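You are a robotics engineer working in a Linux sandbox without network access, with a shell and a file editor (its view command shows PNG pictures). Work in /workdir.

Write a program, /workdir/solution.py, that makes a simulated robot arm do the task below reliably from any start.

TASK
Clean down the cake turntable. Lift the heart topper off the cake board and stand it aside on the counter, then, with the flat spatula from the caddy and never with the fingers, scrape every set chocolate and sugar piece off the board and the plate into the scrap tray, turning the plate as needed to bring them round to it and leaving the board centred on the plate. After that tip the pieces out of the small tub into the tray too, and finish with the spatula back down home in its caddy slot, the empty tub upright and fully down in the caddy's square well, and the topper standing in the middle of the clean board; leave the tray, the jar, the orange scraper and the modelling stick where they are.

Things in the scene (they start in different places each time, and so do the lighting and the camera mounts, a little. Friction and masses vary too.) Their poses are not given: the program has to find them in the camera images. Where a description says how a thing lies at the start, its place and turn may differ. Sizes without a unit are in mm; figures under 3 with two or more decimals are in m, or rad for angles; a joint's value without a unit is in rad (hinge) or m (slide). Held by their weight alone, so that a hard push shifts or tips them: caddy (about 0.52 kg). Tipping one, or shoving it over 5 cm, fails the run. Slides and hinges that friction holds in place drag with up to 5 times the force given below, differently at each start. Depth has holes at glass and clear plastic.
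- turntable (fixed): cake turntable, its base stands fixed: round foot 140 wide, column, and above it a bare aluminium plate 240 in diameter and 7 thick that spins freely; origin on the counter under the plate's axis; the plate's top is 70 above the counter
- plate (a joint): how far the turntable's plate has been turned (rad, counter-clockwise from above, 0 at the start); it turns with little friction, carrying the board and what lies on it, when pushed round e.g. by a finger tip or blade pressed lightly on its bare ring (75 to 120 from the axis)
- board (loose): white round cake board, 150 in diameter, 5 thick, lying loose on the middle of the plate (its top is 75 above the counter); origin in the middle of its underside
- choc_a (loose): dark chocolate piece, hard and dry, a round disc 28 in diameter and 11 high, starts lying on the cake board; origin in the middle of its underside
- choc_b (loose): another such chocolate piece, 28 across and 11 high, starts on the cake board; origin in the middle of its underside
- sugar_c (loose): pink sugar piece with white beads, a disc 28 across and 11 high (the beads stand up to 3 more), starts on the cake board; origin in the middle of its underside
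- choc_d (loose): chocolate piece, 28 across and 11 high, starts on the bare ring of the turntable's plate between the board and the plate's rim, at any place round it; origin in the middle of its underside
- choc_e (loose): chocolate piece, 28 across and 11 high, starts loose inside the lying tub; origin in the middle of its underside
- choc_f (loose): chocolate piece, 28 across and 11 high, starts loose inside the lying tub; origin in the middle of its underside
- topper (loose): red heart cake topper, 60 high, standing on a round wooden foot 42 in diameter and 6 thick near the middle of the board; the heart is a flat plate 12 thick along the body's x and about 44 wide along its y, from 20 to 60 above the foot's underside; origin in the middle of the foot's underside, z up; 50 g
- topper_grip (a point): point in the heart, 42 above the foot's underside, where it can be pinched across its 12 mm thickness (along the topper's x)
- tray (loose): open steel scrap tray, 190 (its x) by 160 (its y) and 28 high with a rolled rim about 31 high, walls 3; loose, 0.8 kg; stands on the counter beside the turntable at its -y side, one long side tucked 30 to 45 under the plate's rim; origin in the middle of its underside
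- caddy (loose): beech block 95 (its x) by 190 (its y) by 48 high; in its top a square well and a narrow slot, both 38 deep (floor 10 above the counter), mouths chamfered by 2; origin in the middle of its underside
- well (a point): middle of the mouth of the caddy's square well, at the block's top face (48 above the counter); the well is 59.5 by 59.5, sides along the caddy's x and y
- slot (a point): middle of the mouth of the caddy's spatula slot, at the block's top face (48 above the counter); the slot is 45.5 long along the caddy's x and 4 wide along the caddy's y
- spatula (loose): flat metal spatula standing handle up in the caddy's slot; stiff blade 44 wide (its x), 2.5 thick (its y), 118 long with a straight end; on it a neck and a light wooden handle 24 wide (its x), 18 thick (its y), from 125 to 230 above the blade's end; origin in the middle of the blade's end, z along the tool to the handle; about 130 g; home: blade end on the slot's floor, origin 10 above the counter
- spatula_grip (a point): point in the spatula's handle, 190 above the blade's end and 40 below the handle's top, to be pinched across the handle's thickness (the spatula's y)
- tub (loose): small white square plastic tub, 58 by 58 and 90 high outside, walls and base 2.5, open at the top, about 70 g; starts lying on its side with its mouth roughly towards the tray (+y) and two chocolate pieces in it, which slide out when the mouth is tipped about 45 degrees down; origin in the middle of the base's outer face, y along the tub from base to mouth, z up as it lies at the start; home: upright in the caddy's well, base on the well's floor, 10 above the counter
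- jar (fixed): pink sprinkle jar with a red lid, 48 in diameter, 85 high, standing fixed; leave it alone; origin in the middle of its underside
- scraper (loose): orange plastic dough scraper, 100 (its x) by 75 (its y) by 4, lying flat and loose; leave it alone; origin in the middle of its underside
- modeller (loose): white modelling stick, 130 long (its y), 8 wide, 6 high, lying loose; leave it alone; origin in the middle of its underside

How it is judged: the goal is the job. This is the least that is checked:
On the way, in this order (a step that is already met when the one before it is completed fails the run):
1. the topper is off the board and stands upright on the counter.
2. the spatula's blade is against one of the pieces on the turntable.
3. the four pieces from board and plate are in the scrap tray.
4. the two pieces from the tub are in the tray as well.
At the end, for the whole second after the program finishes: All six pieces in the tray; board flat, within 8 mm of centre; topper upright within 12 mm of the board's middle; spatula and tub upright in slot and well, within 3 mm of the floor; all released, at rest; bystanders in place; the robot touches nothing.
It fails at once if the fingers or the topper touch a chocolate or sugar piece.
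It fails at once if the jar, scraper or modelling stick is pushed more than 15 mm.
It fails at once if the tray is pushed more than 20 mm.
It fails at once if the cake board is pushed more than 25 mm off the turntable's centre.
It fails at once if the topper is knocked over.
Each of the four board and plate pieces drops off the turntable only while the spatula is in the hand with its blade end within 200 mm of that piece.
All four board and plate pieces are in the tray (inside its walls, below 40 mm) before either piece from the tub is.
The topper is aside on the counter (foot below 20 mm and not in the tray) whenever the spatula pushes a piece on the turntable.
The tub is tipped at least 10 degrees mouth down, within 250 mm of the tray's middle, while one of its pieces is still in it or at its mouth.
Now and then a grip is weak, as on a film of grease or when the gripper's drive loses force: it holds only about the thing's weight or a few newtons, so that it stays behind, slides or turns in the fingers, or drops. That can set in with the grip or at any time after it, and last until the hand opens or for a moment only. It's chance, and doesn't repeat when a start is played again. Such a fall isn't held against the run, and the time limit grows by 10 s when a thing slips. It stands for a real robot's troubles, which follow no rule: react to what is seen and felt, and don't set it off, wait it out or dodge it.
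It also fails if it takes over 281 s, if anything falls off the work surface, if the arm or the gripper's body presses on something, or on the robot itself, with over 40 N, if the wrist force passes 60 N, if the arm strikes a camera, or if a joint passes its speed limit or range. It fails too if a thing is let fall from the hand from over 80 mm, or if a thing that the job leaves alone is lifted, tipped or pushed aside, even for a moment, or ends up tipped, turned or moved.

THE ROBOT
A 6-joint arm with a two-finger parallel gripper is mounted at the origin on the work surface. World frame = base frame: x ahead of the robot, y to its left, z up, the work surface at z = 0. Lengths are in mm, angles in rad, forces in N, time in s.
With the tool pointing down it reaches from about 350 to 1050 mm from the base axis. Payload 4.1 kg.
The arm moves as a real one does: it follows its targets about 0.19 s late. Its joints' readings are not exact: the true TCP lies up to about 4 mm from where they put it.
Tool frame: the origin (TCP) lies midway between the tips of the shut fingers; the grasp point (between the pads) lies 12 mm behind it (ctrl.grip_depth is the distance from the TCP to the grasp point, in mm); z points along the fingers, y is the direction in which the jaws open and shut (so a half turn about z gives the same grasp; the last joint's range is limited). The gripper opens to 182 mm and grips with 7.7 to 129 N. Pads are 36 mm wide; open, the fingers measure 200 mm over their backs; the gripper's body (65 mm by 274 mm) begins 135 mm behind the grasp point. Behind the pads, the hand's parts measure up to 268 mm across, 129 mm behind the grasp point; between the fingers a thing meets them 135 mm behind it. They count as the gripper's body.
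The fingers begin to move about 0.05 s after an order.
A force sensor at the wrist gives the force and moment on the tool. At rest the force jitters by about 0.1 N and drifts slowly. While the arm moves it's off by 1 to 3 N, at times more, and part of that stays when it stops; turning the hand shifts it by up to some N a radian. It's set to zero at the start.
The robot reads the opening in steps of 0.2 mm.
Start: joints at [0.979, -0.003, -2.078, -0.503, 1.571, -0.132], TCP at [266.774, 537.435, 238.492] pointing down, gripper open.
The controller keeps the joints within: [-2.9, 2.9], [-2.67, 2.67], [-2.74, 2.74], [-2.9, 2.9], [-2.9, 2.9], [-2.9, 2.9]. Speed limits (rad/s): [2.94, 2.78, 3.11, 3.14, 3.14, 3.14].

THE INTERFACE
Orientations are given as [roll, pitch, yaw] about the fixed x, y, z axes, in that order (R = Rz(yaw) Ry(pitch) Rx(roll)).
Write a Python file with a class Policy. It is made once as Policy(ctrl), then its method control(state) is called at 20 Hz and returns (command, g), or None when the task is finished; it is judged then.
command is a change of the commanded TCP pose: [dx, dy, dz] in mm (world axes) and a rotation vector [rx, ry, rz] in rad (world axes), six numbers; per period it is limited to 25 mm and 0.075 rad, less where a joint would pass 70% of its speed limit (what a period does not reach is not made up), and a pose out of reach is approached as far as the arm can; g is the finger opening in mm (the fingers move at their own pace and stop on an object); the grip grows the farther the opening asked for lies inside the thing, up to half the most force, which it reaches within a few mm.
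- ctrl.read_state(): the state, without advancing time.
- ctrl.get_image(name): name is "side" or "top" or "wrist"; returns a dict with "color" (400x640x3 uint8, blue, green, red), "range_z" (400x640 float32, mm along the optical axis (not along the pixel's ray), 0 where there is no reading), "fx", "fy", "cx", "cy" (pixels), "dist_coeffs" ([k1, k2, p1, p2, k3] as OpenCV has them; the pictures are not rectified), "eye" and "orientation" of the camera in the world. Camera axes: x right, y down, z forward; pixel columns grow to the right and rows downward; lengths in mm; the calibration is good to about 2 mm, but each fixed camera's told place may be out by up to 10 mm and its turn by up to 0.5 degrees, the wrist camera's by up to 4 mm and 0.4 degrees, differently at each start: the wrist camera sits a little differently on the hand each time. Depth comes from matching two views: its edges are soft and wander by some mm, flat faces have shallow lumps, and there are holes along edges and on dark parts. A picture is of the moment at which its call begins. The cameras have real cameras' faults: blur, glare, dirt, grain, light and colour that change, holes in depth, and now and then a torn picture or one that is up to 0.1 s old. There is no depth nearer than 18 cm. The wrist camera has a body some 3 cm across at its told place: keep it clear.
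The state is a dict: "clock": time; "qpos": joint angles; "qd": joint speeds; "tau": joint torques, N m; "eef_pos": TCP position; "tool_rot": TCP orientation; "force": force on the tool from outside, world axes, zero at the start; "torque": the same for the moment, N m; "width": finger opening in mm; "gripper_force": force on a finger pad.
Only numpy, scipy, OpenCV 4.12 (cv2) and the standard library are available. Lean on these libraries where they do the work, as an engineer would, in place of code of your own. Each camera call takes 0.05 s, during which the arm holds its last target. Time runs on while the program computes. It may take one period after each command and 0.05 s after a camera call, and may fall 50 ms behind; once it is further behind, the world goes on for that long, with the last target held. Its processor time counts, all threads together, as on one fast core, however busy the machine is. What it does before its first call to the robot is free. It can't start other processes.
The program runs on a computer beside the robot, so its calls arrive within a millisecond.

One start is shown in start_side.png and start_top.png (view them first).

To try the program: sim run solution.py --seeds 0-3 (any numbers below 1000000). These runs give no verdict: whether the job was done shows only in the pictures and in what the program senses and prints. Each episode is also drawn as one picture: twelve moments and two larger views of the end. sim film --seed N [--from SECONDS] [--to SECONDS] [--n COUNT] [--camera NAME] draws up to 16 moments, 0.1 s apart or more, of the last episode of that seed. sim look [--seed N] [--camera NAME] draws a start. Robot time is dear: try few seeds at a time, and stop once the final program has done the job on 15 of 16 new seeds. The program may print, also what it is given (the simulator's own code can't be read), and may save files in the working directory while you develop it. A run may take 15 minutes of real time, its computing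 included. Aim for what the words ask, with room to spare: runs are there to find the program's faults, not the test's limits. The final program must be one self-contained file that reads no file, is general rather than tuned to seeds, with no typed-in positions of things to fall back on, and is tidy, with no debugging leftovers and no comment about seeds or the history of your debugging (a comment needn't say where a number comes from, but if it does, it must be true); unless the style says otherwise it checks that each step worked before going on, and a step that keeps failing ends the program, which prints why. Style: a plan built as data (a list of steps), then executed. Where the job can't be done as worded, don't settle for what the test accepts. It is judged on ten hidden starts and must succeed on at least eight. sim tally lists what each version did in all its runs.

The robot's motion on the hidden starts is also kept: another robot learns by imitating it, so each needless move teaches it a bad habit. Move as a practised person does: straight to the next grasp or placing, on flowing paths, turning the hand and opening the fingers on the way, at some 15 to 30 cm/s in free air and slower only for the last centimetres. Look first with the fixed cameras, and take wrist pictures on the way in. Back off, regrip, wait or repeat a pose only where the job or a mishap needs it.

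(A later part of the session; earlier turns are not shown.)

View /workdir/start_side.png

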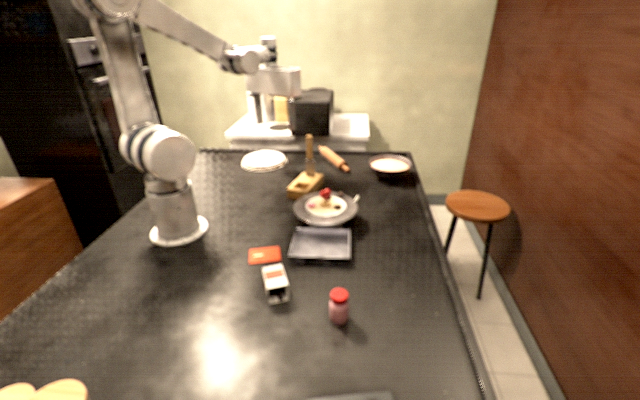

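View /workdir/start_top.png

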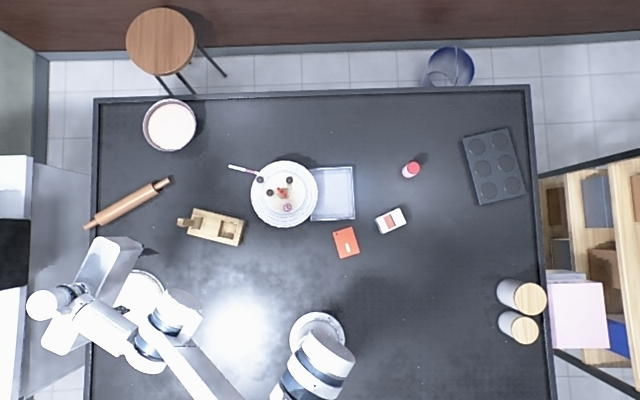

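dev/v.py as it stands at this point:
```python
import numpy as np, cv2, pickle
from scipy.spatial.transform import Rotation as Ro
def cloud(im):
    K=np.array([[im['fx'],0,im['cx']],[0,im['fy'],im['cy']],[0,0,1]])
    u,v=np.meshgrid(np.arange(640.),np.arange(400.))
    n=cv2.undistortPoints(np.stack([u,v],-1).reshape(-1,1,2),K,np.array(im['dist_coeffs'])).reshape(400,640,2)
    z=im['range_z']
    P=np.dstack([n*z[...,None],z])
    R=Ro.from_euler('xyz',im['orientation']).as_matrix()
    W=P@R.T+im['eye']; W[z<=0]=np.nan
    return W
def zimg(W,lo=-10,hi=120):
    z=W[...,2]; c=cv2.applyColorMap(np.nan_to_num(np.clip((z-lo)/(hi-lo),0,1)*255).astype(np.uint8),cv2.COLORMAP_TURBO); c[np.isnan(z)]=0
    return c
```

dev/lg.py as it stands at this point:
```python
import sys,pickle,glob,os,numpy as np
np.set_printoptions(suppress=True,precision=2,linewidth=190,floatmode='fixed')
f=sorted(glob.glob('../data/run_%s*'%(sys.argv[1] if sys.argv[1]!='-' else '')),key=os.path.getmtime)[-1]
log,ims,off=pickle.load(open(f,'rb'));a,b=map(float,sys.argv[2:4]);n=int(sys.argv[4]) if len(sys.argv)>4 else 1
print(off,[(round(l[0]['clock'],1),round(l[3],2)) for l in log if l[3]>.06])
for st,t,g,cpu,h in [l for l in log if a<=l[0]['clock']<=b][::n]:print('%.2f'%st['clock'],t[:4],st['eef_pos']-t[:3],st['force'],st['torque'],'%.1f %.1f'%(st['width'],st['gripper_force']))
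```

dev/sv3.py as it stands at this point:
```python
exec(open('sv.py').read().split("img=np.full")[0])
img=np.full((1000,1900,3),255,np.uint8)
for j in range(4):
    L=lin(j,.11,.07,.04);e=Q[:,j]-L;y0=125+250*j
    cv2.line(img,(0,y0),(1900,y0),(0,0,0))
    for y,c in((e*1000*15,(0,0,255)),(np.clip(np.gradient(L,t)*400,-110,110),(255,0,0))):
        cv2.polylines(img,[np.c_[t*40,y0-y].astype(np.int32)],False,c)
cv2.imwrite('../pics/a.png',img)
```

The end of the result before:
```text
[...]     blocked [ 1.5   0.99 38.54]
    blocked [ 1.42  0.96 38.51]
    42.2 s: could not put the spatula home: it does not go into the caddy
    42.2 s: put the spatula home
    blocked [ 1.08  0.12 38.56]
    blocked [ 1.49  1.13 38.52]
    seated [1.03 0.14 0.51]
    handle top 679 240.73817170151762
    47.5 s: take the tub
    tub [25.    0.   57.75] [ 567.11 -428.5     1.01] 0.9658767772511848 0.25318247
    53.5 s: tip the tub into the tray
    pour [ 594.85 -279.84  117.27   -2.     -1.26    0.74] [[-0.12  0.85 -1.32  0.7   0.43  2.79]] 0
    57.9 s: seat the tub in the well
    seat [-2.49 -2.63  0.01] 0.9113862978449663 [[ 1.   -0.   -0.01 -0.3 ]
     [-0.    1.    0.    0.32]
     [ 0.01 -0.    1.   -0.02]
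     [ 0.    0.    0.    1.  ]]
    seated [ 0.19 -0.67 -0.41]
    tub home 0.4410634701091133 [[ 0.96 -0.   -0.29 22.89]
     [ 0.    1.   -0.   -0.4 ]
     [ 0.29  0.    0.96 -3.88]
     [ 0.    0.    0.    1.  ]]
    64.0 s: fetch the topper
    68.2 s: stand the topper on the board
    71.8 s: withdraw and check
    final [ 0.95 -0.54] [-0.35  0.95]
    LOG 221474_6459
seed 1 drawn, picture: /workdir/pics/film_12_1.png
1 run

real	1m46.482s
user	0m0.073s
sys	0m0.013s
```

```bash
cd /workdir/dev; python3 lg.py - 11.8 13.4 1; python3 lg.py - 16.3 18.5 3;  python3 lg.py - 35.5 38 2; python3 lg.py - 44.5 47.5 2; python3 lg.py - 60 64 2
cat > im.py <<'E'
import sys,pickle,glob,os,numpy as np,cv2
from v import cloud,zimg
f=sorted(glob.glob('../data/run_%s*'%(sys.argv[1] if sys.argv[1]!='-' else '')),key=os.path.getmtime)[-1]
log,ims,off=pickle.load(open(f,'rb'));a,b=map(float,sys.argv[2:4]);T=[]
last=None
for n,st,im in ims:
    if n=='wrist' and a<=st['clock']<=b and st['clock']!=last:
        last=st['clock'];c=np.hstack([im['color'][20:265,130:490],zimg(cloud(im))[20:265,130:490]]);cv2.putText(c,'%.1f'%st['clock'],(5,20),0,.6,(0,255,255),2);T.append(c)
while len(T)%2:T.append(T[0]*0)
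cv2.imwrite('../pics/a.png',np.vstack([np.hstack(T[i:i+2]) for i in range(0,len(T),2)]))
E
python3 im.py - 8 80
```

View /workdir/pics/film_12_1.png

View /workdir/pics/a.png

```text
[1.48 2.67 0.00] [(0.0, 0.62), (3.7, 0.08), (5.1, 0.08), (10.9, 0.08), (14.6, 0.08), (19.2, 0.09), (22.0, 0.1), (25.2, 0.07), (29.5, 0.09), (34.2, 0.11), (51.9, 0.07), (61.2, 0.12), (64.0, 0.09)]
11.81 [501.90 325.19 192.49  -0.32] [-0.37  0.34 21.05] [-6.87  0.77  0.19] [ 0.01  0.05 -0.07] 50.0 0.0
11.86 [501.90 325.19 190.06  -0.32] [-0.33  0.36 18.75] [-7.32  0.71  0.73] [ 0.01  0.04 -0.06] 50.0 0.0
11.91 [501.90 325.19 189.25  -0.32] [-0.34  0.35 14.76] [-7.17  1.11  0.84] [ 0.01  0.05 -0.05] 50.0 0.0
11.96 [501.90 325.19 189.25  -0.32] [-0.48  0.27 10.14] [-6.05  0.38  0.45] [ 0.01  0.03 -0.04] 50.0 0.0
12.01 [501.90 325.19 189.25  -0.32] [-0.76  0.17  6.00] [-5.68 -0.34 -0.80] [ 0.02  0.05 -0.06] 50.0 0.0
12.06 [501.90 325.19 189.25  -0.32] [-1.05  0.00  2.80] [-6.59  0.74 -0.63] [-0.00  0.03 -0.06] 50.0 0.0
12.11 [501.90 325.19 189.25  -0.32] [-0.91 -0.23  0.97] [-6.80  0.79 -1.25] [ 0.01  0.06 -0.06] 50.0 0.0
12.16 [501.90 325.19 189.25  -0.32] [-0.51 -0.50  0.20] [-6.60  0.68 -0.63] [ 0.02  0.05 -0.05] 50.0 0.0
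12.21 [501.90 325.19 189.25  -0.32] [-0.05 -0.56  0.17] [-6.62  0.79  0.13] [ 0.01  0.03 -0.05] 50.0 0.0
12.26 [501.90 325.19 189.25  -0.32] [ 0.31 -0.49  0.36] [-6.82  1.05  0.33] [ 0.01  0.02 -0.06] 50.0 0.0
12.31 [501.90 325.19 189.25  -0.32] [ 0.51 -0.39  0.54] [-6.79  0.67  0.42] [-0.01  0.04 -0.05] 44.6 0.0
12.36 [501.90 325.19 189.25  -0.32] [ 0.63 -0.33  0.64] [-6.85  0.58  0.35] [-0.00  0.05 -0.04] 34.6 0.0
12.41 [501.90 325.19 189.25  -0.32] [ 0.71 -0.31  0.70] [-6.65  0.35  0.63] [-0.04 -0.03 -0.06] 22.9 0.0
12.46 [501.90 325.19 189.25  -0.32] [ 0.68 -0.29  0.68] [-7.95  1.27  0.48] [-0.02  0.18 -0.06] 17.8 64.4
12.51 [501.90 325.19 190.08  -0.32] [ 0.70 -0.31 -0.16] [-7.10  0.44  0.56] [-0.15  0.05 -0.07] 17.8 64.4
12.56 [501.90 325.19 192.57  -0.32] [ 0.73 -0.29 -2.62] [-6.93  0.25  0.53] [-0.16  0.06 -0.06] 17.8 64.4
12.61 [501.90 325.19 196.73  -0.32] [ 0.70 -0.32 -6.82] [-7.05  0.34  0.62] [-0.17  0.04 -0.05] 17.8 64.4
12.66 [501.90 325.19 202.55  -0.32] [  0.69  -0.31 -12.61] [-7.16  0.30  0.59] [-0.16  0.04 -0.07] 17.8 64.4
12.71 [501.90 325.19 209.72  -0.32] [  0.47  -0.41 -19.56] [-6.22  0.72  0.29] [ 0.09 -0.11 -0.05] 17.8 64.4
12.76 [501.90 325.19 217.03  -0.32] [ -0.61  -1.00 -26.04] [-5.89 -0.23 -2.57] [-0.20 -0.80 -0.08] 17.8 64.4
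12.81 [501.90 325.19 224.34  -0.32] [ -1.19  -1.18 -30.34] [-5.96  1.41 -4.14] [ 0.31 -0.44 -0.03] 17.8 64.4
12.86 [501.90 325.19 231.65  -0.32] [ -0.96  -1.09 -32.40] [-6.64  0.96 -3.19] [ 0.09 -0.11 -0.06] 17.8 64.4
12.91 [501.91 325.17 238.97  -0.32] [ -0.33  -0.75 -32.87] [-5.80  0.56 -1.72] [ 0.00  0.05 -0.05] 17.8 64.4
12.96 [502.20 324.36 246.07  -0.32] [  0.05   0.36 -32.55] [-6.13  1.40 -0.09] [-0.09  0.06 -0.05] 17.8 64.4
13.01 [502.94 322.33 251.67  -0.32] [ -0.55   2.44 -31.18] [-7.38 -1.10 -0.57] [-0.28  0.26 -0.04] 17.8 64.4
13.06 [504.10 319.13 256.03  -0.32] [ -1.87   5.56 -28.84] [-7.18  0.85 -1.69] [-0.13  0.09 -0.04] 17.8 64.4
13.11 [505.74 314.63 259.35  -0.32] [ -3.66  10.01 -25.50] [-6.79  1.70 -0.73] [ 0.00  0.04 -0.06] 17.8 64.4
13.16 [507.96 308.51 261.61  -0.32] [ -5.85  15.86 -21.30] [-7.84  1.55 -0.67] [ 0.08  0.08 -0.04] 17.8 64.4
13.21 [510.83 300.61 262.94  -0.32] [ -8.23  22.49 -16.78] [-6.62  1.90  0.39] [ 0.11  0.08 -0.06] 17.8 64.4
13.26 [514.27 291.13 264.36  -0.32] [-10.73  29.40 -13.18] [-6.48  2.59 -1.19] [ 0.15  0.09 -0.05] 17.8 64.4
13.31 [518.27 280.11 266.01  -0.32] [-13.43  36.35 -11.06] [-5.95  2.99  0.08] [ 0.18  0.02 -0.07] 17.8 64.4
13.36 [522.78 267.68 267.87  -0.32] [-16.85  42.82 -11.08] [-7.42  1.88 -2.10] [ 0.15  0.18 -0.06] 17.8 64.4
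[1.48 2.67 0.00] [(0.0, 0.62), (3.7, 0.08), (5.1, 0.08), (10.9, 0.08), (14.6, 0.08), (19.2, 0.09), (22.0, 0.1), (25.2, 0.07), (29.5, 0.09), (34.2, 0.11), (51.9, 0.07), (61.2, 0.12), (64.0, 0.09)]
16.31 [624.88  25.72 248.35  -0.26] [0.02 0.28 2.90] [-6.61  0.89 -1.37] [ 0.01  0.06 -0.05] 17.8 64.4
16.46 [624.88  25.72 249.87  -0.26] [0.46 0.25 0.00] [-8.08  0.43  6.84] [ 0.05  0.83 -0.05] 17.8 64.4
16.61 [621.24  26.62 250.01  -0.22] [ 4.70 -0.72 -0.14] [-8.88  0.35 10.09] [-0.05  1.07 -0.09] 17.8 64.4
16.76 [610.60  28.43 251.53  -0.11] [15.02 -2.49 -1.74] [-6.14  0.17 22.44] [ 0.01  0.19 -0.15] 17.8 64.4
16.91 [598.19  29.05 250.28   0.01] [21.24 -2.50 -0.39] [-3.21  1.74 12.02] [ 1.05 -0.71 -0.10] 17.8 64.5
17.06 [585.80  28.10 250.36   0.14] [22.27 -0.49 -0.43] [-4.45  3.63 12.37] [ 1.93 -0.52 -0.09] 17.8 64.6
17.21 [573.62  25.58 250.28   0.27] [22.22  2.80 -0.28] [-4.38  3.49 11.16] [ 1.52 -0.29 -0.08] 17.8 64.5
17.36 [561.87  21.54 250.14   0.39] [21.96  5.19 -0.11] [-4.18  3.33  9.90] [ 2.32  0.19 -0.10] 17.8 64.6
17.51 [550.72  16.05 249.98   0.52] [21.60  7.32  0.16] [-3.48  2.29  7.82] [ 1.53  0.17 -0.05] 17.8 64.6
17.66 [540.36   9.19 250.18   0.65] [20.89  9.46  0.03] [-3.82  2.77  8.81] [ 1.50  0.14 -0.03] 17.8 64.6
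17.81 [530.95   1.07 250.15   0.78] [19.38 11.49  0.08] [-2.86  1.31  8.43] [ 1.11  0.30 -0.03] 17.8 64.5
17.96 [522.89  -7.85 250.11   0.90] [17.38 12.98  0.18] [-2.13  3.40  7.65] [ 1.54  0.40 -0.03] 17.8 64.6
18.11 [519.15 -12.86 250.24   0.96] [12.26  9.50  0.04] [-1.22  2.51  8.69] [ 1.20  0.53 -0.03] 17.8 64.5
18.26 [518.91 -13.20 250.13   0.97] [6.41 2.70 0.22] [-0.76  1.83  7.37] [ 0.89  0.35 -0.01] 17.8 64.5
18.41 [518.91 -13.20 250.96   0.97] [ 4.25 -0.22 -0.63] [-1.02  1.70  8.02] [ 0.96  0.43 -0.01] 17.8 64.5
[1.48 2.67 0.00] [(0.0, 0.62), (3.7, 0.08), (5.1, 0.08), (10.9, 0.08), (14.6, 0.08), (19.2, 0.09), (22.0, 0.1), (25.2, 0.07), (29.5, 0.09), (34.2, 0.11), (51.9, 0.07), (61.2, 0.12), (64.0, 0.09)]
35.51 [552.94  36.37 288.68  -0.30] [ 13.28 -64.65   2.95] [-5.51 -1.12 -0.16] [ 0.01  0.06 -0.06] 17.8 64.5
35.61 [548.13  63.63 288.68  -0.30] [ 13.41 -64.68   3.02] [-6.70 -0.58 -0.31] [ 0.03  0.06 -0.05] 17.8 64.5
35.71 [543.31  90.89 288.68  -0.30] [ 13.54 -64.73   3.13] [-6.24 -0.99 -0.09] [ 0.01  0.06 -0.07] 17.8 64.5
35.81 [538.49 118.15 288.34  -0.30] [ 13.60 -64.74   3.49] [-5.87  0.85 -0.74] [ 0.01  0.06 -0.05] 17.8 64.5
35.91 [533.68 145.39 287.32  -0.31] [ 13.76 -64.67   4.36] [-7.49  1.08  0.49] [ 0.00  0.07 -0.07] 17.8 64.5
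36.01 [528.87 172.60 285.63  -0.31] [ 13.76 -64.58   5.93] [-7.35 -0.00 -1.12] [ 0.01  0.02 -0.06] 17.8 64.5
36.11 [524.07 199.76 283.26  -0.31] [ 12.40 -64.60   7.32] [-7.31 -0.87 -1.10] [ 0.01  0.04 -0.06] 17.8 64.5
36.21 [519.28 226.86 280.21  -0.31] [ 10.37 -64.80   7.53] [-6.81  0.27 -2.57] [ 0.03  0.02 -0.06] 17.8 64.5
36.31 [514.50 253.88 276.52  -0.32] [  8.42 -65.18   7.26] [-6.16 -0.05 -2.75] [ 0.01  0.07 -0.06] 17.8 64.5
36.41 [509.83 280.32 272.71  -0.32] [  7.45 -64.93   7.68] [-5.52 -1.37 -1.01] [ 0.01  0.03 -0.06] 17.8 64.5
36.51 [506.12 301.29 269.69  -0.32] [  5.91 -59.29   7.05] [-7.20  0.31 -0.88] [ 0.02  0.04 -0.05] 17.8 64.5
36.61 [503.60 315.56 267.46  -0.32] [  3.39 -48.04   5.35] [-8.36  1.49 -1.19] [ 0.09  0.04 -0.05] 17.8 64.5
36.71 [502.28 323.04 262.35  -0.32] [  0.29 -33.68   6.93] [-6.55  1.29 -0.87] [ 0.14  0.06 -0.06] 17.8 64.5
36.81 [501.91 325.14 254.87  -0.32] [ -2.18 -19.39  11.33] [-8.01  1.49 -1.29] [ 0.17  0.03 -0.05] 17.8 64.5
36.91 [501.90 325.19 248.94  -0.32] [-3.28 -9.00 11.96] [-7.68  0.67 -1.30] [ 0.11  0.11 -0.06] 17.8 64.5
37.01 [501.90 325.19 243.09  -0.32] [-1.19 -3.08 13.78] [-6.57  0.95  0.05] [ 0.11 -0.00 -0.06] 17.8 64.5
37.11 [501.90 325.19 240.38  -0.32] [ 0.25 -0.96 11.44] [-6.42  1.45 -1.42] [ 0.05  0.01 -0.06] 17.8 64.5
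37.21 [501.90 325.19 235.02  -0.32] [-0.35 -0.90 10.16] [-6.46  0.54 -1.87] [ 0.00  0.03 -0.05] 17.8 64.5
37.31 [501.90 325.19 232.35  -0.32] [-0.44 -0.79  8.22] [-6.54  1.09 -1.56] [-0.00  0.04 -0.05] 17.8 64.5
37.41 [501.90 325.19 230.55  -0.32] [-0.14 -0.48  6.10] [-6.65  1.67 -0.79] [ 0.02  0.04 -0.05] 17.8 64.5
37.51 [501.90 325.19 228.75  -0.32] [-0.30 -0.40  4.41] [-6.29  0.83 -0.99] [ 0.01  0.05 -0.05] 17.8 64.5
37.61 [501.90 325.19 226.95  -0.32] [-0.19 -0.22  4.10] [-6.72  0.99 -1.20] [ 0.01  0.04 -0.06] 17.8 64.5
37.71 [501.90 325.19 225.15  -0.32] [ 0.00 -0.06  4.26] [-6.94  0.89 -1.35] [ 0.01  0.04 -0.05] 17.8 64.5
37.81 [501.90 325.19 223.35  -0.32] [0.18 0.08 4.49] [-7.63  0.28  8.19] [-0.21  0.45 -0.05] 17.8 64.5
37.91 [501.90 325.19 228.49  -0.32] [ 1.37  0.63 -0.77] [-11.45  -1.06  18.96] [-1.08  2.13 -0.01] 17.8 64.6
[1.48 2.67 0.00] [(0.0, 0.62), (3.7, 0.08), (5.1, 0.08), (10.9, 0.08), (14.6, 0.08), (19.2, 0.09), (22.0, 0.1), (25.2, 0.07), (29.5, 0.09), (34.2, 0.11), (51.9, 0.07), (61.2, 0.12), (64.0, 0.09)]
44.51 [502.85 328.04 227.85  -0.32] [-1.04 -1.06  2.95] [-6.87  0.97 -1.59] [ 0.02  0.08 -0.06] 17.8 64.5
44.61 [502.85 328.04 226.05  -0.32] [-0.79 -0.26  3.91] [-6.76  0.81 -1.44] [ 0.04  0.05 -0.05] 17.8 64.5
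44.71 [502.85 328.04 224.25  -0.32] [0.57 0.65 5.32] [-6.87  0.66 -1.80] [ 0.02  0.03 -0.06] 17.8 64.5
44.81 [502.85 328.04 227.81  -0.32] [0.75 0.81 0.00] [-8.23  0.49 12.23] [-0.01  0.51 -0.05] 17.8 64.5
44.91 [502.85 328.04 230.53  -0.32] [ 1.64  1.22 -2.80] [-11.47  -2.33  20.23] [-1.07  2.07 -0.05] 17.8 64.6
45.01 [502.85 328.04 233.25  -0.32] [ 1.56  1.18 -5.44] [-10.13  -1.59  11.90] [-0.90  1.72 -0.06] 17.8 64.6
45.11 [502.10 325.78 233.25  -0.32] [ 0.66  2.63 -4.99] [-7.19  0.44 -1.54] [-0.00  0.05 -0.07] 17.8 64.5
45.21 [500.95 322.35 233.25  -0.32] [ 0.21  5.33 -4.12] [-7.14  0.60 -1.49] [-0.01  0.06 -0.05] 17.8 64.5
45.31 [500.95 322.35 231.45  -0.32] [-0.12  4.52 -0.05] [-6.67  1.15 -1.95] [ 0.06  0.10 -0.05] 17.8 64.5
45.41 [500.95 322.35 229.65  -0.32] [1.17 2.80 3.57] [-5.95  0.85  0.62] [ 0.02 -0.06 -0.06] 17.8 64.5
45.51 [500.95 322.35 227.85  -0.32] [0.14 0.66 3.03] [-7.17  0.42 -1.06] [-0.01  0.01 -0.05] 17.8 64.5
45.61 [500.95 322.35 226.05  -0.32] [-0.23 -0.23  3.34] [-6.72  0.21 -1.01] [ 0.00  0.05 -0.05] 17.8 64.5
45.71 [500.95 322.35 224.25  -0.32] [ 0.11 -0.25  4.69] [-6.78  0.24 -1.39] [-0.00  0.04 -0.06] 17.8 64.5
45.81 [500.95 322.35 222.45  -0.32] [ 0.37 -0.20  5.38] [-7.00  0.26 -1.08] [-0.01  0.05 -0.06] 17.8 64.5
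45.91 [500.95 322.35 220.65  -0.32] [ 0.24 -0.25  4.81] [-7.16  0.46 -1.35] [ 0.01  0.05 -0.07] 17.8 64.5
46.01 [500.95 322.35 216.15  -0.32] [ 0.12 -0.30  6.94] [-6.95  0.17 -1.55] [ 0.00  0.05 -0.07] 17.8 64.5
46.11 [500.95 322.35 211.65  -0.32] [ 0.30 -0.20  9.15] [-6.66  1.46 -1.36] [ 0.02  0.04 -0.05] 17.8 64.5
46.21 [500.95 322.35 207.15  -0.32] [ 0.39 -0.18 10.17] [-6.79  0.47 -1.05] [ 0.00  0.04 -0.07] 17.8 64.5
46.31 [500.95 322.35 202.65  -0.32] [ 0.18 -0.28 10.15] [-7.41  0.76 -1.25] [ 0.01  0.05 -0.06] 17.8 64.5
46.41 [500.95 322.35 198.15  -0.32] [ 0.10 -0.33 10.04] [-7.37  1.56 -1.89] [ 0.01  0.05 -0.06] 17.8 64.5
46.51 [500.95 322.35 193.65  -0.32] [ 0.12 -0.32 10.07] [-7.29  0.72 -0.90] [ 0.01  0.05 -0.07] 17.8 64.5
46.61 [500.95 322.35 192.45  -0.32] [ 0.16 -0.31  6.85] [-7.56  0.54 -0.82] [ 0.01  0.04 -0.07] 17.8 64.5
46.71 [500.95 322.35 191.25  -0.32] [-0.07 -0.41  3.93] [-6.38  0.45 -2.28] [-0.00  0.05 -0.05] 17.8 64.5
46.81 [500.95 322.35 190.05  -0.32] [-0.14 -0.43  2.70] [-6.57  0.38 -1.63] [-0.00  0.04 -0.07] 17.8 64.5
46.91 [500.95 322.35 188.85  -0.32] [ 0.15 -0.31  2.84] [-6.85  0.66 -1.28] [ 0.01  0.04 -0.06] 17.8 64.5
47.01 [500.95 322.35 187.65  -0.32] [ 0.29 -0.21  3.02] [-7.13  0.53 -0.92] [ 0.00  0.04 -0.06] 17.8 64.5
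47.11 [500.95 322.35 189.76  -0.32] [ 0.58 -0.10  0.00] [-8.59  0.20  8.51] [-0.29  0.78 -0.05] 17.8 64.5
47.21 [500.95 322.35 189.76  -0.32] [ 1.22  0.21 -0.02] [-11.00  -1.27  14.72] [-0.89  1.86 -0.05] 17.8 64.6
47.31 [500.95 322.35 189.76  -0.32] [ 1.12  0.17 -0.19] [-7.04  0.58 -0.54] [-0.01  0.06 -0.06] 33.1 0.0
47.41 [500.95 322.35 189.76  -0.32] [ 0.94  0.07 -0.21] [-6.50  0.12  0.62] [ 0.01  0.04 -0.05] 47.7 0.0
[1.48 2.67 0.00] [(0.0, 0.62), (3.7, 0.08), (5.1, 0.08), (10.9, 0.08), (14.6, 0.08), (19.2, 0.09), (22.0, 0.1), (25.2, 0.07), (29.5, 0.09), (34.2, 0.11), (51.9, 0.07), (61.2, 0.12), (64.0, 0.09)]
60.01 [482.83 147.18 173.70  -0.58] [ 12.20 -57.76   6.77] [-3.50  2.13  0.64] [-0.07 -1.54 -0.04] 57.7 64.5
60.11 [477.57 169.45 170.18  -0.51] [ 12.32 -57.64   7.77] [-3.58  1.96  0.97] [-0.15 -1.58 -0.03] 57.7 64.5
60.21 [472.33 191.61 166.68  -0.45] [ 12.40 -57.45   8.25] [-3.09  0.04  1.20] [-0.23 -1.61 -0.02] 57.7 64.5
60.31 [467.98 210.03 163.77  -0.39] [ 11.62 -53.57   7.85] [-1.33 -0.84  0.19] [-0.33 -1.65 -0.02] 57.7 64.5
60.41 [464.93 222.95 161.72  -0.35] [  9.63 -44.86   6.47] [-2.51 -0.47 -1.47] [-0.38 -1.68 -0.05] 57.7 64.5
60.51 [463.23 230.18 157.66  -0.33] [  6.91 -33.31   7.34] [-2.81 -1.01 -1.44] [-0.45 -1.71 -0.08] 57.7 64.5
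60.61 [462.60 232.85 148.57  -0.32] [  4.28 -21.69  13.31] [-2.64 -0.60  0.68] [-0.47 -1.64 -0.08] 57.7 64.5
60.71 [462.59 232.88 138.57  -0.32] [  2.26 -12.51  18.57] [-2.58  0.51 -0.43] [-0.54 -1.70 -0.05] 57.7 64.5
60.81 [462.59 232.88 135.16  -0.32] [ 0.94 -6.93 16.42] [-2.88 -1.75 -0.03] [-0.57 -1.64 -0.00] 57.7 64.5
60.91 [462.59 232.88 135.16  -0.32] [ 1.27 -3.61  8.07] [-1.82 -0.41 -1.70] [-0.59 -1.79 -0.06] 57.7 64.5
61.01 [462.59 232.88 135.16  -0.32] [-0.24 -1.99  2.47] [-2.38 -0.98 -1.69] [-0.62 -1.78 -0.01] 57.7 64.5
61.11 [462.59 232.88 135.16  -0.32] [-0.47 -1.02  0.64] [-2.63 -0.79 -0.94] [-0.59 -1.73 -0.02] 57.7 64.5
61.31 [462.16 232.01 132.06  -0.32] [0.27 0.64 3.40] [-2.21 -1.09 -0.65] [-0.60 -1.71 -0.03] 57.7 64.5
61.41 [461.39 230.44 126.49  -0.31] [1.25 2.28 8.63] [-2.49 -0.91 -0.57] [-0.59 -1.68 -0.00] 57.7 64.5
61.51 [460.96 229.57 123.39  -0.31] [2.09 3.18 9.38] [-1.68 -1.82 -0.10] [-0.57 -1.67 -0.03] 57.7 64.5
61.61 [460.96 229.57 120.87  -0.31] [1.00 2.92 7.44] [-1.96 -0.70 -0.87] [-0.57 -1.73 -0.05] 57.7 64.5
61.71 [460.96 229.57 118.49  -0.31] [-0.29  1.52  5.84] [-1.77 -1.29 -1.36] [-0.60 -1.73  0.01] 57.7 64.5
61.81 [460.96 229.57 116.69  -0.31] [-0.32  1.04  4.81] [-1.22 -1.17 -0.79] [-0.57 -1.72 -0.01] 57.7 64.5
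61.91 [460.96 229.57 114.89  -0.31] [-0.26  0.82  4.36] [-2.26 -0.42 -0.28] [-0.58 -1.73 -0.00] 57.7 64.5
62.01 [460.96 229.57 113.09  -0.31] [-0.23  0.68  4.26] [-1.79 -1.30 -0.54] [-0.57 -1.72 -0.02] 57.7 64.5
62.11 [460.96 229.57 111.29  -0.31] [-0.15  0.53  4.23] [-1.86 -1.13 -0.70] [-0.57 -1.71 -0.02] 57.7 64.5
62.21 [460.96 229.57 109.49  -0.31] [ 0.19 -0.10  4.21] [-1.59 -1.50 -0.89] [-0.60 -1.73  0.01] 57.7 64.5
62.31 [460.96 229.57 107.69  -0.31] [ 0.28 -0.29  4.18] [-2.11 -1.01 -0.55] [-0.59 -1.74 -0.00] 57.7 64.5
62.41 [460.96 229.57 104.54  -0.31] [ 0.25 -0.30  5.51] [-1.91 -0.69 -1.25] [-0.58 -1.73 -0.01] 57.7 64.5
62.51 [460.96 229.57 100.04  -0.31] [ 0.30 -0.30  8.11] [-2.17 -1.14 -0.76] [-0.59 -1.70 -0.01] 57.7 64.5
62.61 [460.96 229.57  95.54  -0.31] [ 0.50 -0.29  9.70] [-1.95 -0.92 -1.06] [-0.57 -1.70 -0.02] 57.7 64.5
62.71 [460.96 229.57  91.04  -0.31] [ 0.36 -0.28 10.16] [-1.42 -1.24 -1.05] [-0.59 -1.71 -0.01] 57.7 64.5
62.81 [460.96 229.57  86.54  -0.31] [ 0.20 -0.32 10.20] [-1.72 -0.92 -1.45] [-0.59 -1.73  0.01] 57.7 64.5
62.91 [460.96 229.57  82.04  -0.31] [ 0.14 -0.31 10.19] [-1.75 -0.56 -0.81] [-0.58 -1.72 -0.00] 57.7 64.5
63.01 [460.96 229.57  79.19  -0.31] [ 0.12 -0.72  8.53] [-1.71 -0.60 -0.81] [-0.53 -1.69 -0.10] 57.7 64.5
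63.11 [460.96 229.57  77.99  -0.31] [ 0.09 -0.71  5.38] [-1.98 -0.75 -0.48] [-0.49 -1.70 -0.18] 57.7 64.5
63.21 [460.96 229.57  76.79  -0.31] [-0.08 -0.68  3.46] [-0.95  0.92 -0.21] [-0.24 -1.60 -0.55] 57.7 64.5
63.31 [460.96 229.57  75.59  -0.31] [ 0.07 -0.70  2.92] [-1.08 -0.51 -0.41] [-0.44 -1.67 -0.27] 57.7 64.5
63.41 [460.96 229.57  74.39  -0.31] [ 0.16 -0.74  2.86] [-1.87 -0.91 -0.76] [-0.56 -1.72 -0.04] 57.7 64.5
63.51 [460.96 229.57  73.19  -0.31] [ 0.20 -0.72  2.84] [-1.74 -1.40 -0.96] [-0.59 -1.73 -0.01] 57.7 64.5
63.61 [460.96 229.57  75.01  -0.31] [ 0.22 -0.70  0.00] [ 0.52 -2.04 16.52] [0.29 2.09 0.06] 57.7 64.5
63.71 [460.96 229.57  75.01  -0.31] [ 0.22 -0.67 -0.04] [ 3.62 -2.91 28.37] [0.91 4.67 0.15] 57.7 64.5
63.81 [460.96 229.57  75.01  -0.31] [ 0.17 -0.73 -0.33] [-2.58 -0.73 -1.31] [-0.54 -1.60  0.03] 70.2 0.0
63.91 [460.96 229.57  75.01  -0.31] [ 0.19 -0.70 -0.32] [-1.83 -0.42  0.11] [-0.52 -1.54 -0.00] 73.5 0.0
```

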